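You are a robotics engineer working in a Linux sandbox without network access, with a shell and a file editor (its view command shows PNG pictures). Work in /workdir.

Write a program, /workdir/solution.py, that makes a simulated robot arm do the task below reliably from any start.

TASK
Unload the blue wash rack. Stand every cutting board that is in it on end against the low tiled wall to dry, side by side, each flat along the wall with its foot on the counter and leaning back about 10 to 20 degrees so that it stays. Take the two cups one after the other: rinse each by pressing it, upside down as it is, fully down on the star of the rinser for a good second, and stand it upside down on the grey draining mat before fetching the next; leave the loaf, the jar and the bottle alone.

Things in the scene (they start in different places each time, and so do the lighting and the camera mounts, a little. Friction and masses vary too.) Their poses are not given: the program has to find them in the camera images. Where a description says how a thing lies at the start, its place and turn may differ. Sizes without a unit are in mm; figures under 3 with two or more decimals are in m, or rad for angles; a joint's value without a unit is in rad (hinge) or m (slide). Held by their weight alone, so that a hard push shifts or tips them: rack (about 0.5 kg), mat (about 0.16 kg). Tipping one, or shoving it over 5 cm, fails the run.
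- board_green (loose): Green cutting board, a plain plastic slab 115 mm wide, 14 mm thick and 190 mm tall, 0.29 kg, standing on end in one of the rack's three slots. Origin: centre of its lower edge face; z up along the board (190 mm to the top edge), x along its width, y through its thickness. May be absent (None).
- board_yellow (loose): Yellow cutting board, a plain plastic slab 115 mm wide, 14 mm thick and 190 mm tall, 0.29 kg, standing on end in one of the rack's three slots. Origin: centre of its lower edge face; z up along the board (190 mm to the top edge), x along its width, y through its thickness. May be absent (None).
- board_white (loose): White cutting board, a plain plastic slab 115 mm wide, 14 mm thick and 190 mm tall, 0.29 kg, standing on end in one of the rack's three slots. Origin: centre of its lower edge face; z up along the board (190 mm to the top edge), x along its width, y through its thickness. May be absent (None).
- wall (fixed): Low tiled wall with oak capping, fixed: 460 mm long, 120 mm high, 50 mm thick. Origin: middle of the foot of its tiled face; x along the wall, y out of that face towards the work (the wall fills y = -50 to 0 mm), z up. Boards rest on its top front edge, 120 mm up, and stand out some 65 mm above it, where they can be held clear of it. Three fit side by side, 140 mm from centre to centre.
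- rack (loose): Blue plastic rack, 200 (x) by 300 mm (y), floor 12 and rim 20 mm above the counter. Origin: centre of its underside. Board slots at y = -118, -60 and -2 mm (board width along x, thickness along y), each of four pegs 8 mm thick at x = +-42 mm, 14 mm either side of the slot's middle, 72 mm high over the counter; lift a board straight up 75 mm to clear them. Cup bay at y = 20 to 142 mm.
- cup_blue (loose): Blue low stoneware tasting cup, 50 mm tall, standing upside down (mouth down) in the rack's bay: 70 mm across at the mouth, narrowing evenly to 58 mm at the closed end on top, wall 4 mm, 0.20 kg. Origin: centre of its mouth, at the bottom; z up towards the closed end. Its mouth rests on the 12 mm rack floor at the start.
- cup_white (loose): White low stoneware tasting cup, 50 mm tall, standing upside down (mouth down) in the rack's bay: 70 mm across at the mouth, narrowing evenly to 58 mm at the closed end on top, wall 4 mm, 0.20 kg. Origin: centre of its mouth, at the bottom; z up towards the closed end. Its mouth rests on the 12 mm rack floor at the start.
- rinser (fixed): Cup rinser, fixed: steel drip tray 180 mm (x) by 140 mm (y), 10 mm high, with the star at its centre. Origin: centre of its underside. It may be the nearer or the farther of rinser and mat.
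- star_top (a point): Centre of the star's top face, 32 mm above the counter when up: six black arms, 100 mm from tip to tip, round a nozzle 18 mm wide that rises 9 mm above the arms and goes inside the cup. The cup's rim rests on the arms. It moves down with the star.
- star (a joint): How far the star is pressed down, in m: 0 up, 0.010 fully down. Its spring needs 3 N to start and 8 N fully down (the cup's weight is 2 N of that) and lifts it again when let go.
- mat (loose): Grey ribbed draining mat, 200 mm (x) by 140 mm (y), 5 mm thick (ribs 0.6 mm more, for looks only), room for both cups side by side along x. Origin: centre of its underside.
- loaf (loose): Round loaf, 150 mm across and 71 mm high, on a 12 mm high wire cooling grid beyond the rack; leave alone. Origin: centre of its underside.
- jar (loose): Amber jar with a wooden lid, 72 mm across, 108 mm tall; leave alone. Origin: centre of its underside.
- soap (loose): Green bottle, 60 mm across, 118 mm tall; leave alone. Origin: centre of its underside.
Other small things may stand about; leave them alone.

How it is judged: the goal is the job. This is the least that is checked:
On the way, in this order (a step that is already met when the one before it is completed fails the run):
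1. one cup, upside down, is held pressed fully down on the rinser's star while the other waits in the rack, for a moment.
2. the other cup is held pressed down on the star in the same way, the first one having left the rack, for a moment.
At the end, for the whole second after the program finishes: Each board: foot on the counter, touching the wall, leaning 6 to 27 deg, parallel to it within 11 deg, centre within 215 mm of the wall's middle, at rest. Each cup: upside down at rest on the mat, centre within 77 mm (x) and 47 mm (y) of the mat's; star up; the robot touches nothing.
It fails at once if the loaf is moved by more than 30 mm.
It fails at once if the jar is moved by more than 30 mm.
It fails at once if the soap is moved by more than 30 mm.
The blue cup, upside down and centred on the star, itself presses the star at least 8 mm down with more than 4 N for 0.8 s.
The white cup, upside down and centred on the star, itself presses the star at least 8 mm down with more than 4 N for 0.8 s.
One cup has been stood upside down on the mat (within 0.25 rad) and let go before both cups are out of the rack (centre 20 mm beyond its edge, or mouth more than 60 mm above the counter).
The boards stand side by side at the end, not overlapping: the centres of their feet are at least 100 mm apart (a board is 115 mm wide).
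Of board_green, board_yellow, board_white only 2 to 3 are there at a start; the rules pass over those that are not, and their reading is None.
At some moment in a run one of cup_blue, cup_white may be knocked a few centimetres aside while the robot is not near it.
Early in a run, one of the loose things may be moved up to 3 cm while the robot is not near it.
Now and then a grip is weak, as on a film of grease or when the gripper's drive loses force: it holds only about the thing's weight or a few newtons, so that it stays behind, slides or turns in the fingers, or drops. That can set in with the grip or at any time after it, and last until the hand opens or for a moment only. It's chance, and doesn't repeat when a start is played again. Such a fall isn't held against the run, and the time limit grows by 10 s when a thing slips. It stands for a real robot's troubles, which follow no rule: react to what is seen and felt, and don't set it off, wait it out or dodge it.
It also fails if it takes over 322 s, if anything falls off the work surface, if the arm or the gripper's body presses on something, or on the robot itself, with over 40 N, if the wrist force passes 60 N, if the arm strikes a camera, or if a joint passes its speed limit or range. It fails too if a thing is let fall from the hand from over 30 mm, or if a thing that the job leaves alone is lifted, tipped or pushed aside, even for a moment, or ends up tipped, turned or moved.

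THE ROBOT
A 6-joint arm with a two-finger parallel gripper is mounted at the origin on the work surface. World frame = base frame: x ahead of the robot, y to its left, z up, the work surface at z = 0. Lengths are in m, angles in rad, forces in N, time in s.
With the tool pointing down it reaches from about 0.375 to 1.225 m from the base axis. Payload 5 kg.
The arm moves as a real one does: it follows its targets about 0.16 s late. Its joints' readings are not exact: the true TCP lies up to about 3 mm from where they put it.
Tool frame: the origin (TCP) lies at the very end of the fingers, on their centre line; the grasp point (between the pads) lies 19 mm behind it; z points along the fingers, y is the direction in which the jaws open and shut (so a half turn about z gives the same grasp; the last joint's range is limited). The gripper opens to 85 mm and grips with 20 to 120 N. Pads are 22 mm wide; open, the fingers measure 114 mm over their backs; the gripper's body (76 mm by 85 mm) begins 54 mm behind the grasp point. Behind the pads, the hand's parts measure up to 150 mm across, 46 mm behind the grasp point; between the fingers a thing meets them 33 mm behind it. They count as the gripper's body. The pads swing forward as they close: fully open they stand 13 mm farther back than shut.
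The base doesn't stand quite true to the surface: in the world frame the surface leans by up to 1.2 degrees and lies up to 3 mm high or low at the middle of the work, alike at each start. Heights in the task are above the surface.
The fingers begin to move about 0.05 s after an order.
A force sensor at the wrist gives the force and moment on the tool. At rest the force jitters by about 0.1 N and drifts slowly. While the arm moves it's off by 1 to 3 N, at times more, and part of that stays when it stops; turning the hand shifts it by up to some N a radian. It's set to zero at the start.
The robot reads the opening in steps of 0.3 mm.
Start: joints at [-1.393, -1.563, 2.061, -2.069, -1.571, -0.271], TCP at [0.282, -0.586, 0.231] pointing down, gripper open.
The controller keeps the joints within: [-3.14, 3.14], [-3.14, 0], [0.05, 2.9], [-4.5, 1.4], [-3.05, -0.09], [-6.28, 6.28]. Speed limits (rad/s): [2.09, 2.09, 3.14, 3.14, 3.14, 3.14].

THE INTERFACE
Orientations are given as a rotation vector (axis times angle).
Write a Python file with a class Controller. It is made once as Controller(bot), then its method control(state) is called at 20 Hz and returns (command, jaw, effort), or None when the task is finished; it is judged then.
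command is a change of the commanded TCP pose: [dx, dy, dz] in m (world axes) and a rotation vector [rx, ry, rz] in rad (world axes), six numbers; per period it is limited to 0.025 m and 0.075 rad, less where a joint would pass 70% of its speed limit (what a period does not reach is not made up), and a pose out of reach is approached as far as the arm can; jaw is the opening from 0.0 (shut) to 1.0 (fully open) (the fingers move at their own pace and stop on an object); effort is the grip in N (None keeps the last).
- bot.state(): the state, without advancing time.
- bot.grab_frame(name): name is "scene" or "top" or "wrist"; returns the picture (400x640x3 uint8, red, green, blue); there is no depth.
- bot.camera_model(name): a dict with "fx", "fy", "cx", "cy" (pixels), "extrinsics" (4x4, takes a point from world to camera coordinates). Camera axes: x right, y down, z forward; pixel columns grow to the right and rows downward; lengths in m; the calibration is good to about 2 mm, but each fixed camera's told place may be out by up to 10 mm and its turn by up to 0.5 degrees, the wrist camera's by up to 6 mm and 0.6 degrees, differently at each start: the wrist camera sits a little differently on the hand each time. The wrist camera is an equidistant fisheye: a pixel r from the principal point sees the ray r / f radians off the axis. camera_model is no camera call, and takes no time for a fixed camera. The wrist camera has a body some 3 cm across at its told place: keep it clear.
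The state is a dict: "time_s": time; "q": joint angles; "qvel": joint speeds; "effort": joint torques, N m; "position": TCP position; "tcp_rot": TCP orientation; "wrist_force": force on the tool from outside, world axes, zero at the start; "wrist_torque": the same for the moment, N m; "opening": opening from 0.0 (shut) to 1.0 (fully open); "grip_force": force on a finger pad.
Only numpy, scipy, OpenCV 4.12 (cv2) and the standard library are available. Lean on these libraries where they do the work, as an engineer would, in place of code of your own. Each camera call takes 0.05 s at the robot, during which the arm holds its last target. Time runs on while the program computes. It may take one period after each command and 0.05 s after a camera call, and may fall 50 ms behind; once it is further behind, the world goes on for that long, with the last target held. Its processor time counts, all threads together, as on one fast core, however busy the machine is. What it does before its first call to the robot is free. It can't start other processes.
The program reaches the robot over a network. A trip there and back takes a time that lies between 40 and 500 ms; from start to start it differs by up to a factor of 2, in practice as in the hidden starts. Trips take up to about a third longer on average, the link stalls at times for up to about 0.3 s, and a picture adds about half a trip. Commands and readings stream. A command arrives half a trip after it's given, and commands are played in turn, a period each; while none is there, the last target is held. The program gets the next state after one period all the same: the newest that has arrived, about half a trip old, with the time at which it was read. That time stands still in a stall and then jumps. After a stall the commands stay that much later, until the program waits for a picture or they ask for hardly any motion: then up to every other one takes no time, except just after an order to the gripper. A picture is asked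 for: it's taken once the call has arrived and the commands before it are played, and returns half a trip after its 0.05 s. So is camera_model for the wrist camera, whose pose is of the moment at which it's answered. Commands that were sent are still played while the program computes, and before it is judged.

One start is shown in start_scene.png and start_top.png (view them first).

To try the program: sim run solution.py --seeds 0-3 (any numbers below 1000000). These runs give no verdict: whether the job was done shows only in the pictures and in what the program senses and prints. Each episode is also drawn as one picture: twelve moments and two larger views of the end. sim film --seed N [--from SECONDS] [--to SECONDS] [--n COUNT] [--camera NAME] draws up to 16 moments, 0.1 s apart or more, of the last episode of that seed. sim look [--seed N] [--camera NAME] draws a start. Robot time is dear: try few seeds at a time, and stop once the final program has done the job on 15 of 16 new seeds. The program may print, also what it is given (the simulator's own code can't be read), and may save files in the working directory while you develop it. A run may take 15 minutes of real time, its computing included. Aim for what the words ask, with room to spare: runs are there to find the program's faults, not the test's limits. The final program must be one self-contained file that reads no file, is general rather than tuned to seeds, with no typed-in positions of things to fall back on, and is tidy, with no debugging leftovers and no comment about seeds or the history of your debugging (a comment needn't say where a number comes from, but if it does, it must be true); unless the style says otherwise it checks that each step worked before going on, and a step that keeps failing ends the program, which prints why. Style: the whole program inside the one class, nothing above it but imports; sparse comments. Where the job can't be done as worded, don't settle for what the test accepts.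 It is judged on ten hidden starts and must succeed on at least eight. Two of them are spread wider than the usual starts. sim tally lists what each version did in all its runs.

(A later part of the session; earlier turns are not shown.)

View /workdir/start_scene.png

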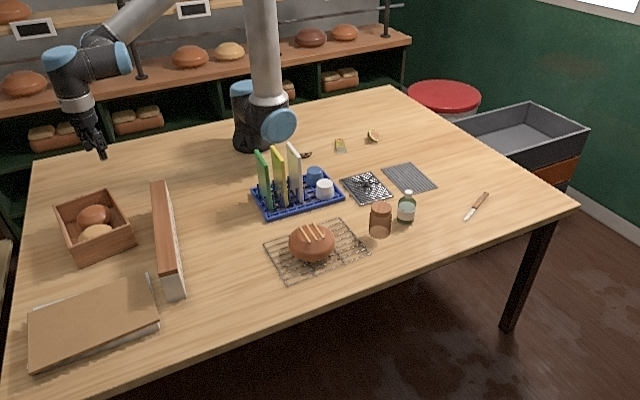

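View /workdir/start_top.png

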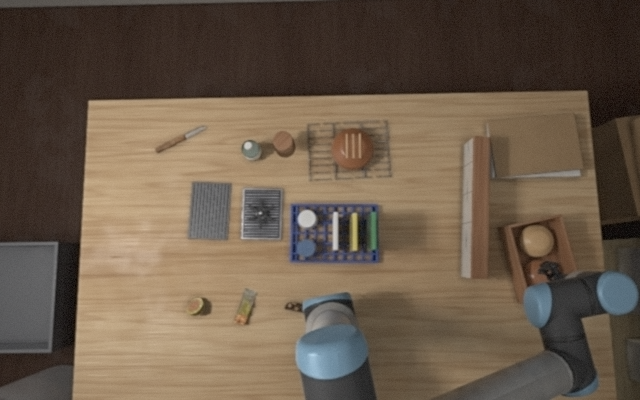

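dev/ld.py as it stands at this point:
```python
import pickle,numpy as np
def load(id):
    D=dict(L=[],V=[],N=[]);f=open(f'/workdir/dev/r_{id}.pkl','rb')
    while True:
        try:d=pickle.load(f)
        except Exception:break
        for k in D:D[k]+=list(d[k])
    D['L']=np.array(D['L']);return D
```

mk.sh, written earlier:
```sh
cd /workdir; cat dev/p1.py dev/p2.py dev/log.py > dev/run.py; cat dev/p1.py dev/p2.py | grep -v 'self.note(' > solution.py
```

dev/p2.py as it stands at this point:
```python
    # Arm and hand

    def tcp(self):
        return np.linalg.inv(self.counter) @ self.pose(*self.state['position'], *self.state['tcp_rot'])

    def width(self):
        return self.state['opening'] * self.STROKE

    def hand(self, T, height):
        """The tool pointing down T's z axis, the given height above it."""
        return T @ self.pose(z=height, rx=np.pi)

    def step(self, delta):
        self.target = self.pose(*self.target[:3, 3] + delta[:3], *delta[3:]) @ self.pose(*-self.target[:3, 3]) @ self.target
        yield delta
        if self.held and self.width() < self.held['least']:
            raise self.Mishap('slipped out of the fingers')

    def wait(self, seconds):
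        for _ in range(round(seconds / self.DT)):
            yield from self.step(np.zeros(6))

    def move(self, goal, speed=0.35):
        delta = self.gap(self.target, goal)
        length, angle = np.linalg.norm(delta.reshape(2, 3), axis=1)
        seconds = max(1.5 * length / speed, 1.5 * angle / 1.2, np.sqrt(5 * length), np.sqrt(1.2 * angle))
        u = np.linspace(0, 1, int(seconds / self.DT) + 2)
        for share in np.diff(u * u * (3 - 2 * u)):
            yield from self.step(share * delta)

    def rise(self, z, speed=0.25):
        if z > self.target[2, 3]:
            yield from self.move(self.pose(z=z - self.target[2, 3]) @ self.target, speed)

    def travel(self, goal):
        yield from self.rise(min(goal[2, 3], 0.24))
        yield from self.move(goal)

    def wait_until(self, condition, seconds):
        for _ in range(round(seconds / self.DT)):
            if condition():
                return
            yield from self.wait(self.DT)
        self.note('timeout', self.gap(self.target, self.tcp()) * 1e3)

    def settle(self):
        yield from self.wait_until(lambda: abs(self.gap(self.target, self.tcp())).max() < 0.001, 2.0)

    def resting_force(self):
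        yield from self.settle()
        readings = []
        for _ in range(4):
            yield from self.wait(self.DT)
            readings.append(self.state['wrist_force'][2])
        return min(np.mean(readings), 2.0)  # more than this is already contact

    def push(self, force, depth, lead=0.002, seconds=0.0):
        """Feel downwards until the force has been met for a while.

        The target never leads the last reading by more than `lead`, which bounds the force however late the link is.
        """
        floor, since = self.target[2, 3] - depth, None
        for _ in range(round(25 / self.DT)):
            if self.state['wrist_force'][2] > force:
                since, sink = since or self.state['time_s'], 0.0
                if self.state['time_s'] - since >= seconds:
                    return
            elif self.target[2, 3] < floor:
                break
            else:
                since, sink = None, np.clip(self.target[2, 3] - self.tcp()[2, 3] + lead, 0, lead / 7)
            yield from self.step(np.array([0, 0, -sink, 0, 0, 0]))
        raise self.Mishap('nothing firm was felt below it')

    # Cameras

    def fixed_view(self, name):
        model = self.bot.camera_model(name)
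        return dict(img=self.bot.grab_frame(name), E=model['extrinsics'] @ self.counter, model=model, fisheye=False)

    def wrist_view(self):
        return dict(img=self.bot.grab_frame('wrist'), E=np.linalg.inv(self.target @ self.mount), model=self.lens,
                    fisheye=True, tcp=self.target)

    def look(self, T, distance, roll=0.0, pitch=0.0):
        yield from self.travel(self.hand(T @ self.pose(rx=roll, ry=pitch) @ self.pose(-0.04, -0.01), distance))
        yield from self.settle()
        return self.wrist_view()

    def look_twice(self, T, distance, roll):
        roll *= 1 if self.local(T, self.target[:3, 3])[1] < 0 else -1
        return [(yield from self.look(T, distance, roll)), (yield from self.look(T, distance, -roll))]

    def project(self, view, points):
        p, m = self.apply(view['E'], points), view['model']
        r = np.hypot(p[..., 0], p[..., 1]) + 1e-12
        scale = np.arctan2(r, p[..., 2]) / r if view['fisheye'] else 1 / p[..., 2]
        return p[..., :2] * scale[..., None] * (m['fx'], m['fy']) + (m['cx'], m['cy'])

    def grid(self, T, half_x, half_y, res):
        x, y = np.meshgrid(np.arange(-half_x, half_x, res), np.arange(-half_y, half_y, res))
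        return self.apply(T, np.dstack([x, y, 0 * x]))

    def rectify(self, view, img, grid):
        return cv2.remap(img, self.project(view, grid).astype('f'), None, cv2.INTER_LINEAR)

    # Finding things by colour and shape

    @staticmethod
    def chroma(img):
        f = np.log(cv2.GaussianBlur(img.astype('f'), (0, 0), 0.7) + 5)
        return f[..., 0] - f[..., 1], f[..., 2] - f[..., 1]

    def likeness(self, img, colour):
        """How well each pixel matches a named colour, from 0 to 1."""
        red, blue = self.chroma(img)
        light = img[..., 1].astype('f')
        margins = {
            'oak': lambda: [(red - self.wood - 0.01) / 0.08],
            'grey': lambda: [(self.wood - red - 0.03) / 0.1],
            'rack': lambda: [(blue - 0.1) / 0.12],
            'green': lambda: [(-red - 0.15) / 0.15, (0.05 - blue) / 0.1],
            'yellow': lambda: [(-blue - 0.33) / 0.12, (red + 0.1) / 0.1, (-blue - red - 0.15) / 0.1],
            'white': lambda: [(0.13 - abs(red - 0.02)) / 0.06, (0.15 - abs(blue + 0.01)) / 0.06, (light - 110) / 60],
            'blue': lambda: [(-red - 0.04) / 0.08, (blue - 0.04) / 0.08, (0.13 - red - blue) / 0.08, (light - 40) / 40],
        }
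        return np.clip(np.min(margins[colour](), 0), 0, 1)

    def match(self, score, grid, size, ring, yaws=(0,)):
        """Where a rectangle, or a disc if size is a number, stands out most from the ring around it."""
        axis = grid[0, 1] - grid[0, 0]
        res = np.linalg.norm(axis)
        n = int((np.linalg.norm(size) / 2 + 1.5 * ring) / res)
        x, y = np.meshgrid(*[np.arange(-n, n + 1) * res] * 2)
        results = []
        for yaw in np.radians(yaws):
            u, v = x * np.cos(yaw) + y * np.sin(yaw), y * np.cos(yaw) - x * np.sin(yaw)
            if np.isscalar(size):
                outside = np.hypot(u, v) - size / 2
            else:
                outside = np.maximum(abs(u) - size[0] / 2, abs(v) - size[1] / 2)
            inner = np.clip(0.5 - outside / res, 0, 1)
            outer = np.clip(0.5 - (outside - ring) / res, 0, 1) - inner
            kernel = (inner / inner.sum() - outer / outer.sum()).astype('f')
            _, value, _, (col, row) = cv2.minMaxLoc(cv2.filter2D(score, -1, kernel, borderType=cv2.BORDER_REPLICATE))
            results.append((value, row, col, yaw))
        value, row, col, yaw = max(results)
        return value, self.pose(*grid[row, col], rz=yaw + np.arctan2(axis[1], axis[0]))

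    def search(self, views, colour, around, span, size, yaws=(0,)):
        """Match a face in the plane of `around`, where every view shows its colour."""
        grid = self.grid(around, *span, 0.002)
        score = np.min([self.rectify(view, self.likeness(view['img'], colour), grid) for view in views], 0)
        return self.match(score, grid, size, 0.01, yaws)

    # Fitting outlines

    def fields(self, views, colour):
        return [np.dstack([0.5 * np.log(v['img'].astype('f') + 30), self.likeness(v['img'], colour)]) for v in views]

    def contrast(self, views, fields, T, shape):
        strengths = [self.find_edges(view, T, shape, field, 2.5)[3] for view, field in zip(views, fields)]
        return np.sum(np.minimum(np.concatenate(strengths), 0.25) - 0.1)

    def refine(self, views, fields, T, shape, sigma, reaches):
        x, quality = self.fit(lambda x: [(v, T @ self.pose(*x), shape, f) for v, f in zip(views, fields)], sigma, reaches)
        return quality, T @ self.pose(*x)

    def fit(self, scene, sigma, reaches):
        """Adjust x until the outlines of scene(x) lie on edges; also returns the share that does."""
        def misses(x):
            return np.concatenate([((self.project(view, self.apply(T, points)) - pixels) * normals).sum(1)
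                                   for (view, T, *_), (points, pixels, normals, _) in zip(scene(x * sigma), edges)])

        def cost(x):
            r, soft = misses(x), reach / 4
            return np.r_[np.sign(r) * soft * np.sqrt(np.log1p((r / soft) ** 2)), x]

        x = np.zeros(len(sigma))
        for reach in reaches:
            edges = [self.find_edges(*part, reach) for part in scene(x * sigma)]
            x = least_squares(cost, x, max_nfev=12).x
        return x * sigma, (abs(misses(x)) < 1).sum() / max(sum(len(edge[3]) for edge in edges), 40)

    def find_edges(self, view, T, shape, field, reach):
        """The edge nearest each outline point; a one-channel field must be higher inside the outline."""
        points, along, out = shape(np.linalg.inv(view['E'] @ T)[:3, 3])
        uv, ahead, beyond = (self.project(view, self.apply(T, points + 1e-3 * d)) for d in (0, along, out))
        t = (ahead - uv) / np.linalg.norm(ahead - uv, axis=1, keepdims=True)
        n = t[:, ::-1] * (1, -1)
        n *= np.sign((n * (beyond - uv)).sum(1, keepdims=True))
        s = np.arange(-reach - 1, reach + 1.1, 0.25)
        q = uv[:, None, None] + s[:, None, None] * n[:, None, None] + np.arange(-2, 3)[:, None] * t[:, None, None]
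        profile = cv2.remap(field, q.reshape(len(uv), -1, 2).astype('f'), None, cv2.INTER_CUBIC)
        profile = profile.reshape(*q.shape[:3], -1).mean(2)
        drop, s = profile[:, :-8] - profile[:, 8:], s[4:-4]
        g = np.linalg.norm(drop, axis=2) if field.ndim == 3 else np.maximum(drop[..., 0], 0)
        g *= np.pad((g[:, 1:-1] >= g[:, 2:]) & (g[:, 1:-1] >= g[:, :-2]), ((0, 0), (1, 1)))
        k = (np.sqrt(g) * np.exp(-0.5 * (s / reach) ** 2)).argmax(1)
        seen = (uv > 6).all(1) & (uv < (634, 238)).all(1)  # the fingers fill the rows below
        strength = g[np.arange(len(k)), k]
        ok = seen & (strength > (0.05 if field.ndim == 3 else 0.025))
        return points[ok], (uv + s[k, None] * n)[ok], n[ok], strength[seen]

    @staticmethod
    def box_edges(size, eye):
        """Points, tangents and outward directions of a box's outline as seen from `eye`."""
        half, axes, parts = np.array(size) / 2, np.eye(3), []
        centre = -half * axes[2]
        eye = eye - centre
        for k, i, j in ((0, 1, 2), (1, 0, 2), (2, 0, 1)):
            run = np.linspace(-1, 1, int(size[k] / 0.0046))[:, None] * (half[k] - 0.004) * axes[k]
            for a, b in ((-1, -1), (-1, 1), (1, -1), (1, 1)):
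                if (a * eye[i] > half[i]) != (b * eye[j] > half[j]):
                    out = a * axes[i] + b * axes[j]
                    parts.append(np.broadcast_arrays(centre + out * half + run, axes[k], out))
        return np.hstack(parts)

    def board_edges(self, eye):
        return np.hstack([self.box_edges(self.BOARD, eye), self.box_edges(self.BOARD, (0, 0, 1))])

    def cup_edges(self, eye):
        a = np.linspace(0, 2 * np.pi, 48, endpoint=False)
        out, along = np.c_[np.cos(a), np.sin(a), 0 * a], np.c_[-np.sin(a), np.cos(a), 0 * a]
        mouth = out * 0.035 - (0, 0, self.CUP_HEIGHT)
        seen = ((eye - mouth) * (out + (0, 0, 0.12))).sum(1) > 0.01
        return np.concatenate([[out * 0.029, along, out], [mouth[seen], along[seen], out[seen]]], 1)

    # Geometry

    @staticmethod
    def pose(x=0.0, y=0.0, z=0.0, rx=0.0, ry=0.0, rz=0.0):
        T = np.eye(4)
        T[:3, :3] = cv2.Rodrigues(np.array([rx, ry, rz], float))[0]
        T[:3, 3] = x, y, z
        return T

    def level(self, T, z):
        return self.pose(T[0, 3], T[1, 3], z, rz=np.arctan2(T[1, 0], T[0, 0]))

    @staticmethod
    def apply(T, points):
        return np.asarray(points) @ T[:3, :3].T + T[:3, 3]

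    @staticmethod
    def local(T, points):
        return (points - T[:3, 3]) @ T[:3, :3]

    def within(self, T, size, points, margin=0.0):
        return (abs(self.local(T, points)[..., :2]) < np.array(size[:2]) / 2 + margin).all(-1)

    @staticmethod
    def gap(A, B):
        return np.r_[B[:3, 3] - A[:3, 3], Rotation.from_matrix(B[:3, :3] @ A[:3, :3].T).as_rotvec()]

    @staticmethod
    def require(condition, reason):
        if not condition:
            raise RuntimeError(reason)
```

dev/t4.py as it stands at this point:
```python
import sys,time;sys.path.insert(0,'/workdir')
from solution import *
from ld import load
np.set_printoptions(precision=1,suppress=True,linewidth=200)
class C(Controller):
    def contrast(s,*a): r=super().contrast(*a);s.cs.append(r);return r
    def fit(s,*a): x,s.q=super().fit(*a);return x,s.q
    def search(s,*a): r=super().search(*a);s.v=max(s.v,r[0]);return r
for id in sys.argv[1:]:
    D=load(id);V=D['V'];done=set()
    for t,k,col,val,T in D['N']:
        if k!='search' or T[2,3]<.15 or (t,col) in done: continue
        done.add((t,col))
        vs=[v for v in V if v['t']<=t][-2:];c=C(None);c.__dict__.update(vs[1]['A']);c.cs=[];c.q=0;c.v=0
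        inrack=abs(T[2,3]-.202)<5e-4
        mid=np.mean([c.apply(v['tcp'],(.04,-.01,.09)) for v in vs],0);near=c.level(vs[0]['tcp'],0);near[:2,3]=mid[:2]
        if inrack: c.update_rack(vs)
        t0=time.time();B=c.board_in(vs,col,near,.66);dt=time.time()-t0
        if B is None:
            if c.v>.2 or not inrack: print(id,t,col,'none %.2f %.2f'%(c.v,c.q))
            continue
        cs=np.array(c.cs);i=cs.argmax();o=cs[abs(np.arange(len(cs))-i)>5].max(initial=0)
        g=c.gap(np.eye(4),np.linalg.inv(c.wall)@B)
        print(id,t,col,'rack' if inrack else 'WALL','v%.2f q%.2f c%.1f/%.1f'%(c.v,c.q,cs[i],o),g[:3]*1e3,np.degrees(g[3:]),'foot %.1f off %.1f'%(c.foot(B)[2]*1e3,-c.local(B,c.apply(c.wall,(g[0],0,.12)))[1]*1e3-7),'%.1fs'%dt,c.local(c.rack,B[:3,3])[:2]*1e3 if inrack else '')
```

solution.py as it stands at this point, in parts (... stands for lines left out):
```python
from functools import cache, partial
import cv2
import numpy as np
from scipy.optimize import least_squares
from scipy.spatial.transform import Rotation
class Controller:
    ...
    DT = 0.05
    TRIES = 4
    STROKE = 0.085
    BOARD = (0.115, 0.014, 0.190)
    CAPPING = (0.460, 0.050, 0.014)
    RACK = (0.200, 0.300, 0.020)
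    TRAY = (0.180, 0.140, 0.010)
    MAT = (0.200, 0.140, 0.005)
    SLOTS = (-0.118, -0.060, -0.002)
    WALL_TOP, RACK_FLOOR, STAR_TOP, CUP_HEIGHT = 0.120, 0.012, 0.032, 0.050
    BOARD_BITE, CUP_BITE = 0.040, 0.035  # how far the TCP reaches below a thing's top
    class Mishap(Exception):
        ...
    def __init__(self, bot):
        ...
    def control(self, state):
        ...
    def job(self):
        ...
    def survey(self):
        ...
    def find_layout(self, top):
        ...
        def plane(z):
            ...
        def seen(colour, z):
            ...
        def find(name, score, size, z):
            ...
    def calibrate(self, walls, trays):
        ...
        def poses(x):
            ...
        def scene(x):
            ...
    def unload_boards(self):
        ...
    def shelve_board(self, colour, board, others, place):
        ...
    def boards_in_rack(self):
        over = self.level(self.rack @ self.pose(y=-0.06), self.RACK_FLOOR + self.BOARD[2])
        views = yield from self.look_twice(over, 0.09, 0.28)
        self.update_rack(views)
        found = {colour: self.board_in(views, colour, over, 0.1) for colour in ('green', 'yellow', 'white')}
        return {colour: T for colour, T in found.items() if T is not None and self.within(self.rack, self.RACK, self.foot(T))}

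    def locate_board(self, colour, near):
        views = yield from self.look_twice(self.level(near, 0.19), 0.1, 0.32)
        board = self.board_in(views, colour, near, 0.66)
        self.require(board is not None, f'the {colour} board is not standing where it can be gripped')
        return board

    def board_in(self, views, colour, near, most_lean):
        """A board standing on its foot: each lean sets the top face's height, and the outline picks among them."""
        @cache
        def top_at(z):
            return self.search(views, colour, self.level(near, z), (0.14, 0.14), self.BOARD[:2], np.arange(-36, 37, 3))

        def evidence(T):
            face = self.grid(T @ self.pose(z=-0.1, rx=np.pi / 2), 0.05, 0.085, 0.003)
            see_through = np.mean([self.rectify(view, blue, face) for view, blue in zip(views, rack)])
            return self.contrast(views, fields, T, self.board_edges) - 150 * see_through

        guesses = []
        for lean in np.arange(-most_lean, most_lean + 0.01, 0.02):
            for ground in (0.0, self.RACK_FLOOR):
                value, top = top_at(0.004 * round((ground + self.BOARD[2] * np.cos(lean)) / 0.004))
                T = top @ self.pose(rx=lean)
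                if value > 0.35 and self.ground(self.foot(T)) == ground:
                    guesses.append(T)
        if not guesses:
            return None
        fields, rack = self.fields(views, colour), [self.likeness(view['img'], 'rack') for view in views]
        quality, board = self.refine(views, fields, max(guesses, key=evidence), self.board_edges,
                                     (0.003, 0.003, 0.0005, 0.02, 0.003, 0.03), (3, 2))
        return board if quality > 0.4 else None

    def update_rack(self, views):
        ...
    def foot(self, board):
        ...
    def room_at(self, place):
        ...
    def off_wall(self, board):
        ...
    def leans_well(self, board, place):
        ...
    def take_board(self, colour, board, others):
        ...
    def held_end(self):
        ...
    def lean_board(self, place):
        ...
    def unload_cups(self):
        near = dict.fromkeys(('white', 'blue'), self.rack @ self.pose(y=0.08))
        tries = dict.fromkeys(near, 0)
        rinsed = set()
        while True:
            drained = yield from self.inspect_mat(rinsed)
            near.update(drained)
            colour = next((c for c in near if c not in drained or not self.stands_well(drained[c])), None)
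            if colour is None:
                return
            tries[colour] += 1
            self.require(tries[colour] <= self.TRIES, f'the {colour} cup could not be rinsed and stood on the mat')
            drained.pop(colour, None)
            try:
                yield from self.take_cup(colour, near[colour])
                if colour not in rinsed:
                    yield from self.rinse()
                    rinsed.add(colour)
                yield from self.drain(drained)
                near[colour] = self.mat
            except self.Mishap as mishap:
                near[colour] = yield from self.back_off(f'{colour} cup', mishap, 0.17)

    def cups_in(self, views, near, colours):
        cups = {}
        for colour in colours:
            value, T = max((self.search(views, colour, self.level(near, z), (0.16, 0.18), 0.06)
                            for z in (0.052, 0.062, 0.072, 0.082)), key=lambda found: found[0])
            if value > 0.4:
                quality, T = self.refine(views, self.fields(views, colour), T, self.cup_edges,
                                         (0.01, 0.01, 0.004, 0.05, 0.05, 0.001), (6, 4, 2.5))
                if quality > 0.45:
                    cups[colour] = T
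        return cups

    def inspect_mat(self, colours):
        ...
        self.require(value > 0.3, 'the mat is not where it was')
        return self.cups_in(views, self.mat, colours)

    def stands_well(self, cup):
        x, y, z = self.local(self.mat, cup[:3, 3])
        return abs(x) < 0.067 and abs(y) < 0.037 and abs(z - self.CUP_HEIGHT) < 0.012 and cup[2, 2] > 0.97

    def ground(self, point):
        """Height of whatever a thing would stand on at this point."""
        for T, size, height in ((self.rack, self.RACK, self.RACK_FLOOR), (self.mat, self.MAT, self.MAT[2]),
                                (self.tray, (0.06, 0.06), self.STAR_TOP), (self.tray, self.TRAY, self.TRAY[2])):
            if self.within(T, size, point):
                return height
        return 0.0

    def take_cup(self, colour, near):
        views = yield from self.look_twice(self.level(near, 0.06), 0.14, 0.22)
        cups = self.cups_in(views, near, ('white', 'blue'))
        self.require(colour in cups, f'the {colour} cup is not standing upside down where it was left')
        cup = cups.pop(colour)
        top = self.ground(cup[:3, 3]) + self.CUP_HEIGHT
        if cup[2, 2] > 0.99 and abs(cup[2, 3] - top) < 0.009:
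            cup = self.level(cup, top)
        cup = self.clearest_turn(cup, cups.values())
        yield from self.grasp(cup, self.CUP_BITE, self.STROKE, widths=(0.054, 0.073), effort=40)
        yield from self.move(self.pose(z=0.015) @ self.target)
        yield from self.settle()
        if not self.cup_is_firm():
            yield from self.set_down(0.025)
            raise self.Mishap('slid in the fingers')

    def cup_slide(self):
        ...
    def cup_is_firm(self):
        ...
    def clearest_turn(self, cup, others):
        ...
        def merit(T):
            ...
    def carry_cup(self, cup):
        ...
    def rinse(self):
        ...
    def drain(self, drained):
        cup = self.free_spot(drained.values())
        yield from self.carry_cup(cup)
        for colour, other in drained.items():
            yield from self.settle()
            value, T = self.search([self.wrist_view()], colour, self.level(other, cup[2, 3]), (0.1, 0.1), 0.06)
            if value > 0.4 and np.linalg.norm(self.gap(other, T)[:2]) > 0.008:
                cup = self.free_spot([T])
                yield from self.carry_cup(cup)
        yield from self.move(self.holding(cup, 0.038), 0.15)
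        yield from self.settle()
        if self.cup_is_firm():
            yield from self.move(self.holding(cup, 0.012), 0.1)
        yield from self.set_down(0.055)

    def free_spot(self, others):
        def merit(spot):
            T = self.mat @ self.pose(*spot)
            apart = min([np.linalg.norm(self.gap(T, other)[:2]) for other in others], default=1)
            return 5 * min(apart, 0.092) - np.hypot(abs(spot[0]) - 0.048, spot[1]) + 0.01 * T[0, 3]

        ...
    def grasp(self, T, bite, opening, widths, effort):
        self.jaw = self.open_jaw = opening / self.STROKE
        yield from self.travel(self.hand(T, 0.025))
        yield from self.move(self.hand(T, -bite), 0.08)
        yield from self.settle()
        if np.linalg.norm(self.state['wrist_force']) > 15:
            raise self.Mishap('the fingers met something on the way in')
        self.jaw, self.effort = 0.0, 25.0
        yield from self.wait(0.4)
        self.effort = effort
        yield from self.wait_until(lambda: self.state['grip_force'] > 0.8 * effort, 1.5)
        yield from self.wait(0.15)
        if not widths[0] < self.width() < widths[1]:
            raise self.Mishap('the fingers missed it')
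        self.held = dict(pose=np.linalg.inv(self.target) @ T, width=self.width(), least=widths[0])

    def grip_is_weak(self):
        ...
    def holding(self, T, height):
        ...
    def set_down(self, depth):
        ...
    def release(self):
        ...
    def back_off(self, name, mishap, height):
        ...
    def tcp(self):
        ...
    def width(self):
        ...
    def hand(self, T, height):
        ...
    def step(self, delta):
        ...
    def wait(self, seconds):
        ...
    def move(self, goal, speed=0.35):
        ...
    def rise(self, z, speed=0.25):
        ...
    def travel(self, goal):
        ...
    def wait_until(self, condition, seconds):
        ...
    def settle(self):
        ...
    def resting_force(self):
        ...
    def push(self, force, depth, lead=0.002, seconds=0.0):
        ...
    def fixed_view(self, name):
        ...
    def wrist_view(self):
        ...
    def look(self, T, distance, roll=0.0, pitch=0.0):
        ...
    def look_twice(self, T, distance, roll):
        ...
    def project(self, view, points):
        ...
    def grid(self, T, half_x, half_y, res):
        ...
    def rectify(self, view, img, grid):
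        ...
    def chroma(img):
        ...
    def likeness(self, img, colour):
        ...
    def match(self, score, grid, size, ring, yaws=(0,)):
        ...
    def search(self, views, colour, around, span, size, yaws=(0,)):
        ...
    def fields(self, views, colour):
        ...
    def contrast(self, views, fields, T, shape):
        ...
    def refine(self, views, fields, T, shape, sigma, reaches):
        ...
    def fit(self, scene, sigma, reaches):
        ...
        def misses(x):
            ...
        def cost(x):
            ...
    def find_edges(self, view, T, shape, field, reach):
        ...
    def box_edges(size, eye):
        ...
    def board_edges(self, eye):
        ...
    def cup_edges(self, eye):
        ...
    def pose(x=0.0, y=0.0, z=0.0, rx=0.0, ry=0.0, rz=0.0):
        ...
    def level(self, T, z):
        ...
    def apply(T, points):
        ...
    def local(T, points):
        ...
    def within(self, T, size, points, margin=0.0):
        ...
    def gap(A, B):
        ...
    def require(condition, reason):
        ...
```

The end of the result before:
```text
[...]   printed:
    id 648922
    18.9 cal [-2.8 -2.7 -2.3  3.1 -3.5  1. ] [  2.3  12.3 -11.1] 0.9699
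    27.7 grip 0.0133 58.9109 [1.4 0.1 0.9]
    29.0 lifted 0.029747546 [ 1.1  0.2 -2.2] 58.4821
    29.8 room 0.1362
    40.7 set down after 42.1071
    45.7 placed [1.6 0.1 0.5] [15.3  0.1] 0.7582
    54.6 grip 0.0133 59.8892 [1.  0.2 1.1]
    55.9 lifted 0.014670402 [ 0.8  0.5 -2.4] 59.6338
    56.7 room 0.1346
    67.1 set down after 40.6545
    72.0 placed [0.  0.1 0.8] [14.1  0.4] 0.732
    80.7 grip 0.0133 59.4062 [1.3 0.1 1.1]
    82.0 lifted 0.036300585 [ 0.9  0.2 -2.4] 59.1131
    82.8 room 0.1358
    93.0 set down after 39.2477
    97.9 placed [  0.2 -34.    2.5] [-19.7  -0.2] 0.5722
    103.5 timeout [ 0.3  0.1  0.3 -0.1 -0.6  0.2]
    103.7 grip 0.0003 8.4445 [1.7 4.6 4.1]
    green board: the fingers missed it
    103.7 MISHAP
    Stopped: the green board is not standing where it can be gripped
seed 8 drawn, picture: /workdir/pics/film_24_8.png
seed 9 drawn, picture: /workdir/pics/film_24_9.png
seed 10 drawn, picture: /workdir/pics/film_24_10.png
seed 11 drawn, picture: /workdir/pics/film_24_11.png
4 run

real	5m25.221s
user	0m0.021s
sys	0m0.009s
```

```bash
cd /workdir; cat > dev/v2.py <<'E'
import sys;sys.path.insert(0,'/workdir')
from solution import *
from ld import load
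rows=[]
for a in sys.argv[1:]:
    id,t,col=a.split(':');D=load(id);t=float(t)+.06;vs=[v for v in D['V'] if v['t']<=t][-2:];c=Controller(None);c.__dict__.update(vs[1]['A']);r=[]
    Ts=[n[4] for n in D['N'] if n[1]=='refine' and abs(n[0]-t)<.15]
    for v in vs:
        im=cv2.resize(v['img'][40:240,200:440,::-1],None,fx=2,fy=2,interpolation=cv2.INTER_CUBIC)
        l=cv2.cvtColor(cv2.resize((c.likeness(v['img'],col)[40:240,200:440]*255).astype('uint8'),None,fx=2,fy=2),8)
        for T in Ts:
            P=(c.cup_edges if T[2,3]<.12 else c.board_edges)(np.linalg.inv(v['E']@T)[:3,3])[0]
            for p in c.project(v,c.apply(T,P)): cv2.circle(l,tuple(np.round((p-(200,40))*2+.5).astype(int)),1,(0,0,255),-1)
        r+=[im,l]
    rows.append(np.hstack(r))
cv2.imwrite('/workdir/dev/a.png',np.vstack(rows))
E
python3 dev/v2.py 870640:45.4:green 648922:97.9:green 796578:200.6:blue 796578:233.8:blue
```

View /workdir/dev/a.png

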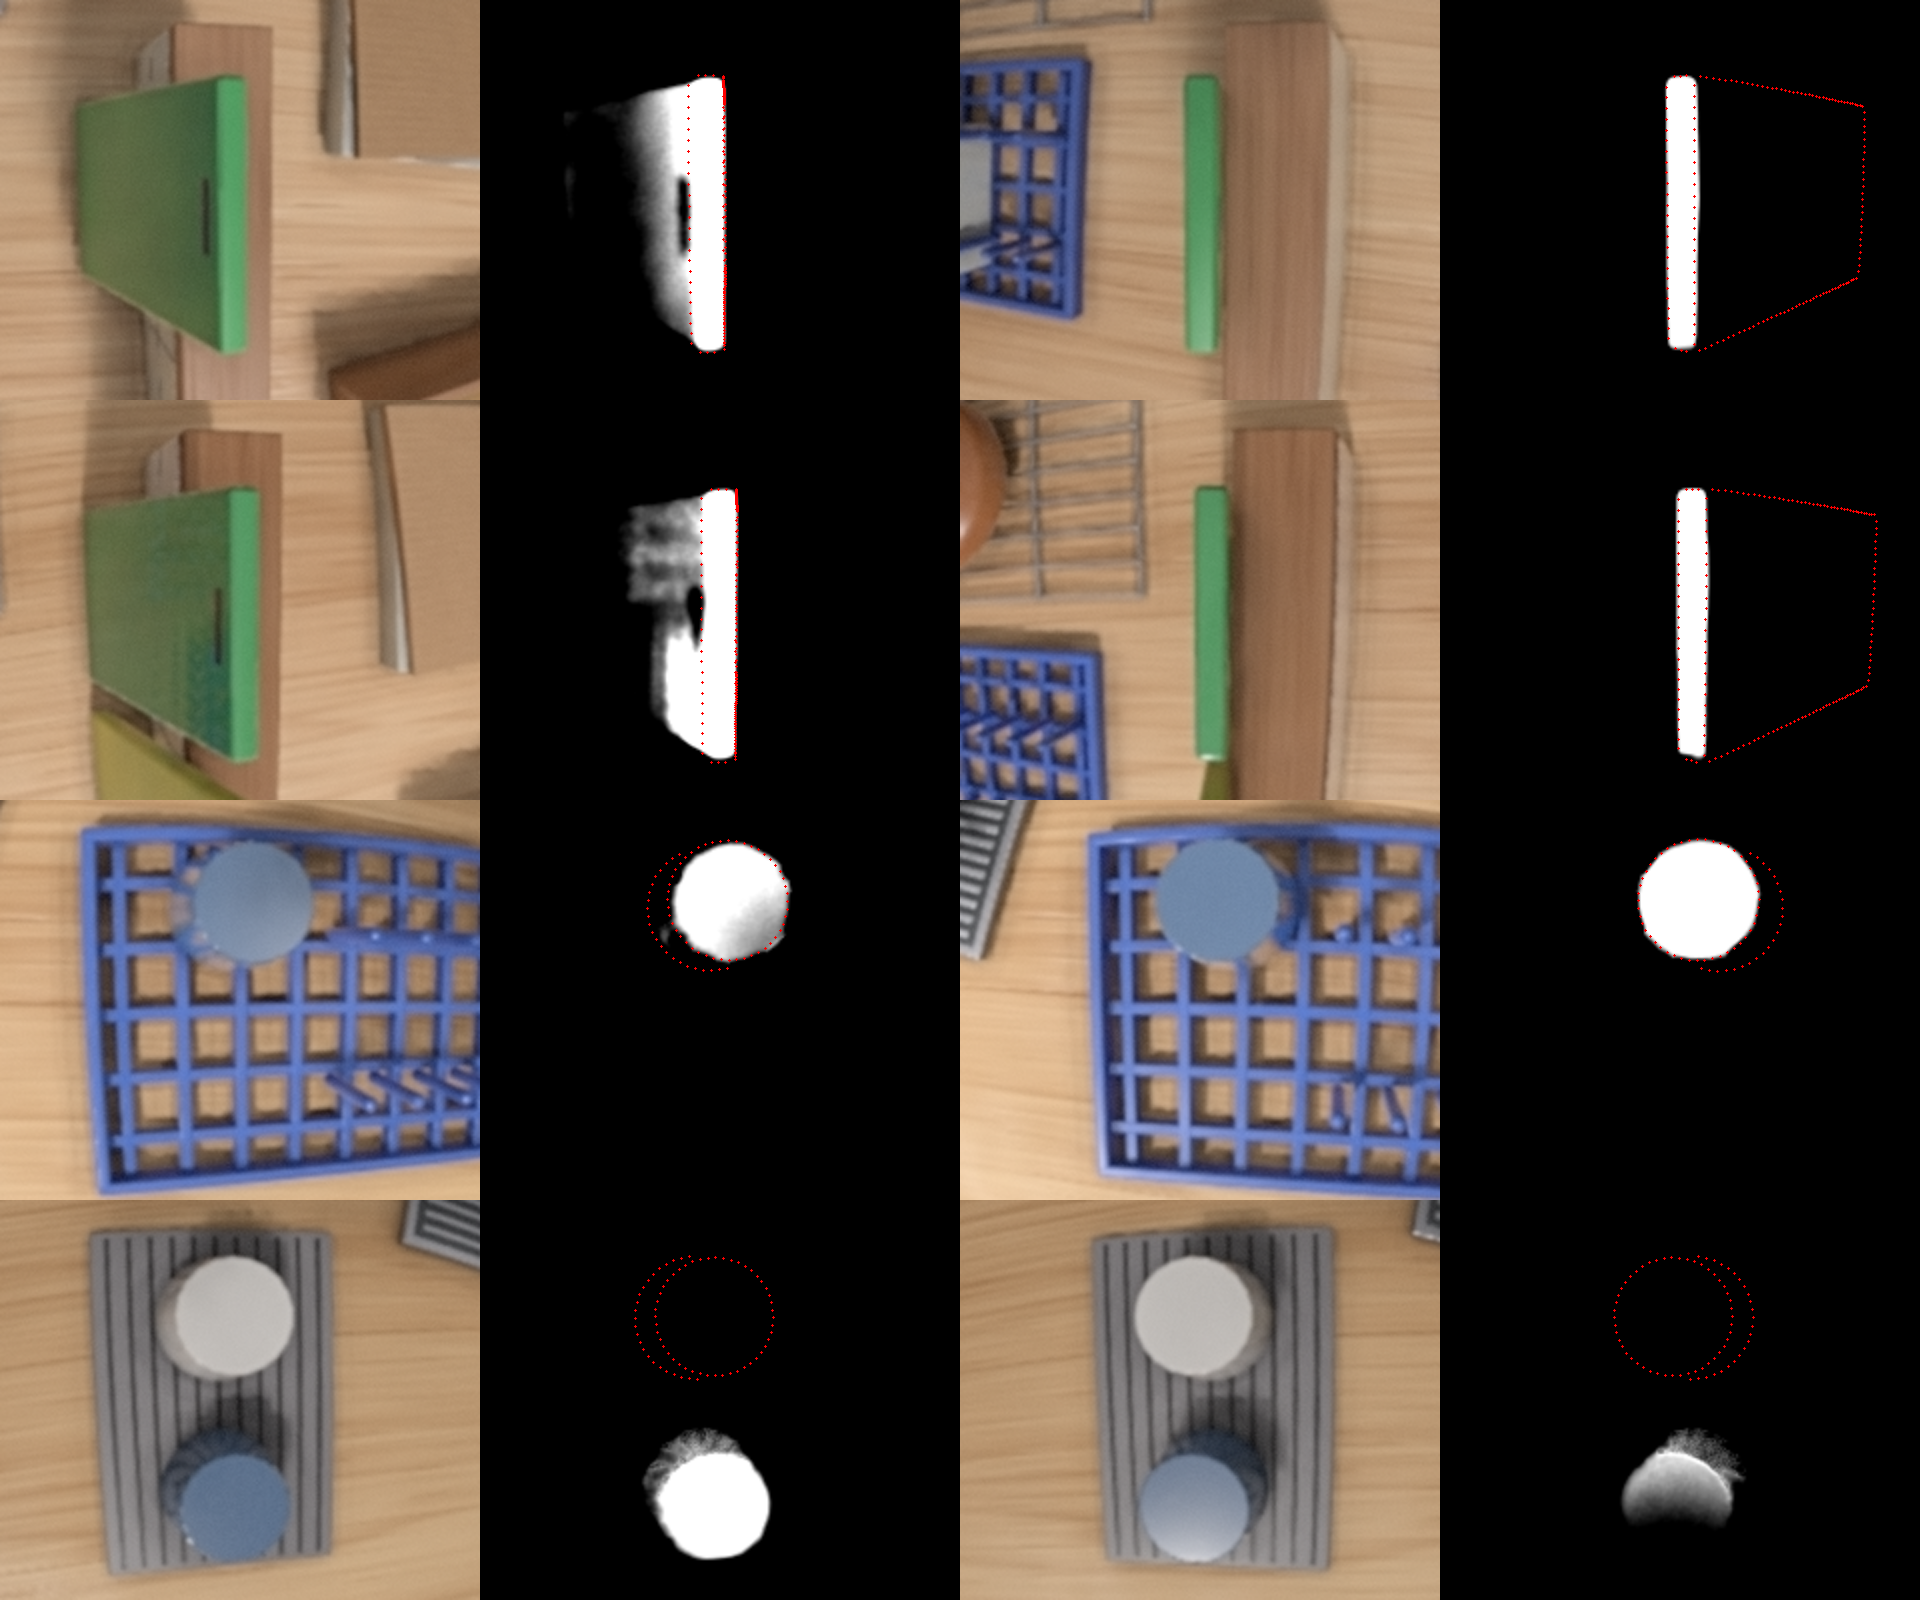

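```bash
cd /workdir; python3 - <<'E'
s=open('dev/p1.py').read()
def rep(a,b,new):
    global s
    i=s.index(a);j=s.index(b,i) if b else len(s);s=s[:i]+new+s[j:]
def sub(a,b):
    global s
    assert a in s,a
    s=s.replace(a,b)
sub("if value > 0.35 and self.ground(self.foot(T)) == ground:","if value > 0.3 and self.ground(self.foot(T)) == ground and self.off_wall(T)[0] > -0.007:")
rep("    def locate_board","    def board_in",'''    def locate_board(self, colour, near):
        for pitch in self.PITCHES:
            views = yield from self.look_twice(self.level(near, 0.19), 0.1, 0.32, pitch)
            board = self.board_in(views, colour, near, 0.66)
            if board is not None:
                return board
        raise RuntimeError(f'the {colour} board is not standing where it can be gripped')

''')
rep("    def cups_in","    def ground",'''    def cups_in(self, views, near):
        rough = {colour: self.search(views, colour, self.level(near, 0.06), (0.16, 0.18), 0.06, merge=np.mean)
                 for colour in self.CUPS}
        cups = {}
        for colour, (value, T) in sorted(rough.items(), key=lambda item: -item[1][0]):
            if value > 0.3 and all(self.distance(T, other) > 0.05 for other in cups.values()):
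                T = self.level(T, self.ground(T[:3, 3]) + self.CUP_HEIGHT)
                quality, T = self.refine(views, self.fields(views, colour), T, self.cup_edges,
                                         (0.01, 0.01, 0.002, 0.03, 0.03, 0.001), (5, 3, 2))
                if quality > 0.5:
                    cups[colour] = T
        return cups

    def locate_cups(self, colour, near):
        for pitch in self.PITCHES:
            views = yield from self.look_twice(self.level(near, 0.06), 0.14, 0.22, pitch)
            cups = self.cups_in(views, near)
            if colour in cups:
                return cups
        raise RuntimeError(f'the {colour} cup is not standing upside down where it can be gripped')

    def inspect_mat(self):
        views = yield from self.look_twice(self.level(self.mat, self.CUP_HEIGHT), 0.16, 0.2)
        value, self.mat = self.search(views, 'grey', self.level(self.mat, self.MAT[2]), (0.17, 0.14), self.MAT[:2],
                                      np.arange(-24, 25, 2))
        self.require(value > 0.3, 'the mat is not where it was')
        return {colour: T for colour, T in self.cups_in(views, self.mat).items() if self.within(self.mat, self.MAT, T[:3, 3], 0.03)}

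    def stands_well(self, cup):
        x, y, z = self.local(self.mat, cup[:3, 3])
        self.note('on mat', np.array([x, y, z]) * 1e3, cup[2, 2])
        return abs(x) < 0.067 and abs(y) < 0.037 and abs(z - self.CUP_HEIGHT) < 0.012 and cup[2, 2] > 0.97

''')
rep("        views = yield from self.look_twice(self.level(near, 0.06), 0.14, 0.22)\n","        cup = cups.pop(colour)","        cups = yield from self.locate_cups(colour, near)\n")
sub("abs(cup[2, 3] - top) < 0.009","abs(cup[2, 3] - top) < 0.012")
rep("        near = dict.fromkeys","            tries[colour] += 1",'''        near = dict.fromkeys(self.CUPS, self.rack @ self.pose(y=0.08))
        tries = dict.fromkeys(self.CUPS, 0)
        rinsed = set()
        while True:
            drained = yield from self.inspect_mat()
            near.update(drained)
            todo = [c for c in self.CUPS if not (c in rinsed and c in drained and self.stands_well(drained[c]))]
            if not todo:
                return
            colour = todo[0]
''')
sub("    TRIES = 4\n","    TRIES = 4\n    CUPS = ('white', 'blue')\n    PITCHES = (0.0, 0.3, -0.3)  # viewpoints to try in turn, since glare can hide a thing from one\n")
sub("np.linalg.norm(self.gap(other, T)[:2]) > 0.008","self.distance(other, T) > 0.008")
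sub("np.linalg.norm(self.gap(T, other)[:2])","self.distance(T, other)")
sub('''        yield from self.wait_until(lambda: self.state['grip_force'] > 0.8 * effort, 1.5)
        yield from self.wait(0.15)''','''        yield from self.wait_until(lambda: self.state['grip_force'] > 1 or self.width() < widths[0], 1.5)
        yield from self.wait(0.4)''')
open('dev/p1.py','w').write(s)
s=open('dev/p2.py').read()
sub("def look_twice(self, T, distance, roll):","def look_twice(self, T, distance, roll, pitch=0.0):")
sub("distance, roll)), (yield from self.look(T, distance, -roll))","distance, roll, pitch)), (yield from self.look(T, distance, -roll, pitch))")
sub("(-red - 0.15) / 0.15, (0.05 - blue) / 0.1","(0.02 - red) / 0.15, (-0.02 - blue) / 0.06")
sub("[(-red - 0.04) / 0.08, (blue - 0.04) / 0.08, (0.13 - red - blue) / 0.08, (light - 40) / 40]","[(blue - red - 0.05) / 0.1, blue / 0.05, (0.17 - red - blue) / 0.08, (light - 50) / 40]")
sub("span, size, yaws=(0,)):\n        \"\"\"Match a face in the plane of `around`, where every view shows its colour.","span, size, yaws=(0,), merge=np.min):\n        \"\"\"Match a face in the plane of `around`, where the views agree on its colour.")
sub("score = np.min([self.rectify","score = merge([self.rectify")
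sub("np.dstack([0.5 * np.log(v['img'].astype('f') + 30), self.likeness(v['img'], colour)]) for v in views]","np.dstack([0.5 * np.log(v['img'].astype('f') + 30), *self.chroma(v['img']), 0.3 * self.likeness(v['img'], colour)])\n                for v in views]")
rep("    def contrast","    def refine",'''    def contrast(self, views, fields, T, shape):
        """Length in pixels of the outline that lies on strong edges, less that which lies on none."""
        strength, length = np.vstack([self.find_edges(v, T, shape, f, 2.5)[3] for v, f in zip(views, fields)]).T
        return np.clip(strength / 0.125 - 1, -1, 1) @ length

''')
sub("        t = (ahead - uv) / np.linalg.norm(ahead - uv, axis=1, keepdims=True)","        scale = np.linalg.norm(ahead - uv, axis=1, keepdims=True)\n        t = (ahead - uv) / scale")
sub("strength[seen]","np.c_[strength, scale][seen]")
sub('"""Length in pixels of the outline that lies on strong edges, less that which lies on none."""','"""Apparent length of the outline that lies on strong edges, less that which lies on none."""')
sub("    @staticmethod\n    def require","    @staticmethod\n    def distance(A, B):\n        return np.linalg.norm(B[:2, 3] - A[:2, 3])\n\n    @staticmethod\n    def require")
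open('dev/p2.py','w').write(s)
s=open('dev/p1.py').read()
sub("150 * see_through","800 * see_through")
open('dev/p1.py','w').write(s)
s=open('dev/t4.py').read()
s+='''    for t in sorted({n[0] for n in D['N'] if n[1]=='search' and n[2] in('white','blue') and n[4][2,3]<.1}):
        vs=[v for v in V if v['t']<=t][-2:]
        if vs[1].get('held'): continue
        c=C(None);c.__dict__.update(vs[1]['A']);c.v=0;c.mat=c.level(c.mat,.005);qs=[];vv=[]
        c.refine=lambda *a:(lambda r:(qs.append(round(float(r[0]),2)),r)[1])(Controller.refine(c,*a))
        c.search=lambda *a,**k:(lambda r:(vv.append(round(r[0],2)),r)[1])(Controller.search(c,*a,**k))
        near=c.level(vs[0]['tcp'],0);near[:2,3]=np.mean([c.apply(v['tcp'],(.04,-.01,.15)) for v in vs],0)[:2]
        print(id,t,[(k,c.foot(T)[:0].tolist(),round(float(T[2,3]-c.ground(T[:3,3])-.05)*1e3,1),round(float(np.degrees(np.arccos(T[2,2]))),1)) for k,T in c.cups_in(vs,near).items()],vv,qs)
'''
open('dev/t4.py','w').write(s)
E
sh dev/mk.sh; python3 dev/t4.py 546364 778221 677308 870640 728022 796578 648922 | cut -c1-135
```

```text
Traceback (most recent call last):
  File "/workdir/dev/t4.py", line 18, in <module>
    t0=time.time();B=c.board_in(vs,col,near,.66);dt=time.time()-t0
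                     ~~~~~~~~~~^^^^^^^^^^^^^^^^^
  File "/workdir/solution.py", line 199, in board_in
    quality, board = self.refine(views, fields, max(guesses, key=evidence), self.board_edges,
                                                ~~~^^^^^^^^^^^^^^^^^^^^^^^
  File "/workdir/solution.py", line 187, in evidence
    return self.contrast(views, fields, T, self.board_edges) - 800 * see_through
           ~~~~~~~~~~~~~^^^^^^^^^^^^^^^^^^^^^^^^^^^^^^^^^^^^
  File "/workdir/dev/t4.py", line 6, in contrast
    def contrast(s,*a): r=super().contrast(*a);s.cs.append(r);return r
                          ~~~~~~~~~~~~~~~~^^^^
  File "/workdir/solution.py", line 622, in contrast
    strength, length = np.vstack([self.find_edges(v, T, shape, f, 2.5)[3] for v, f in zip(views, fields)]).T
                                  ~~~~~~~~~~~~~~~^^^^^^^^^^^^^^^^^^^^^
  File "/workdir/solution.py", line 655, in find_edges
    profile = cv2.remap(field, q.reshape(len(uv), -1, 2).astype('f'), None, cv2.INTER_CUBIC)
cv2.error: OpenCV(4.12.0) /io/opencv/modules/imgproc/src/imgwarp.cpp:1799: error: (-215:Assertion failed) _src.channels() <= 4 in function 'remap'
```

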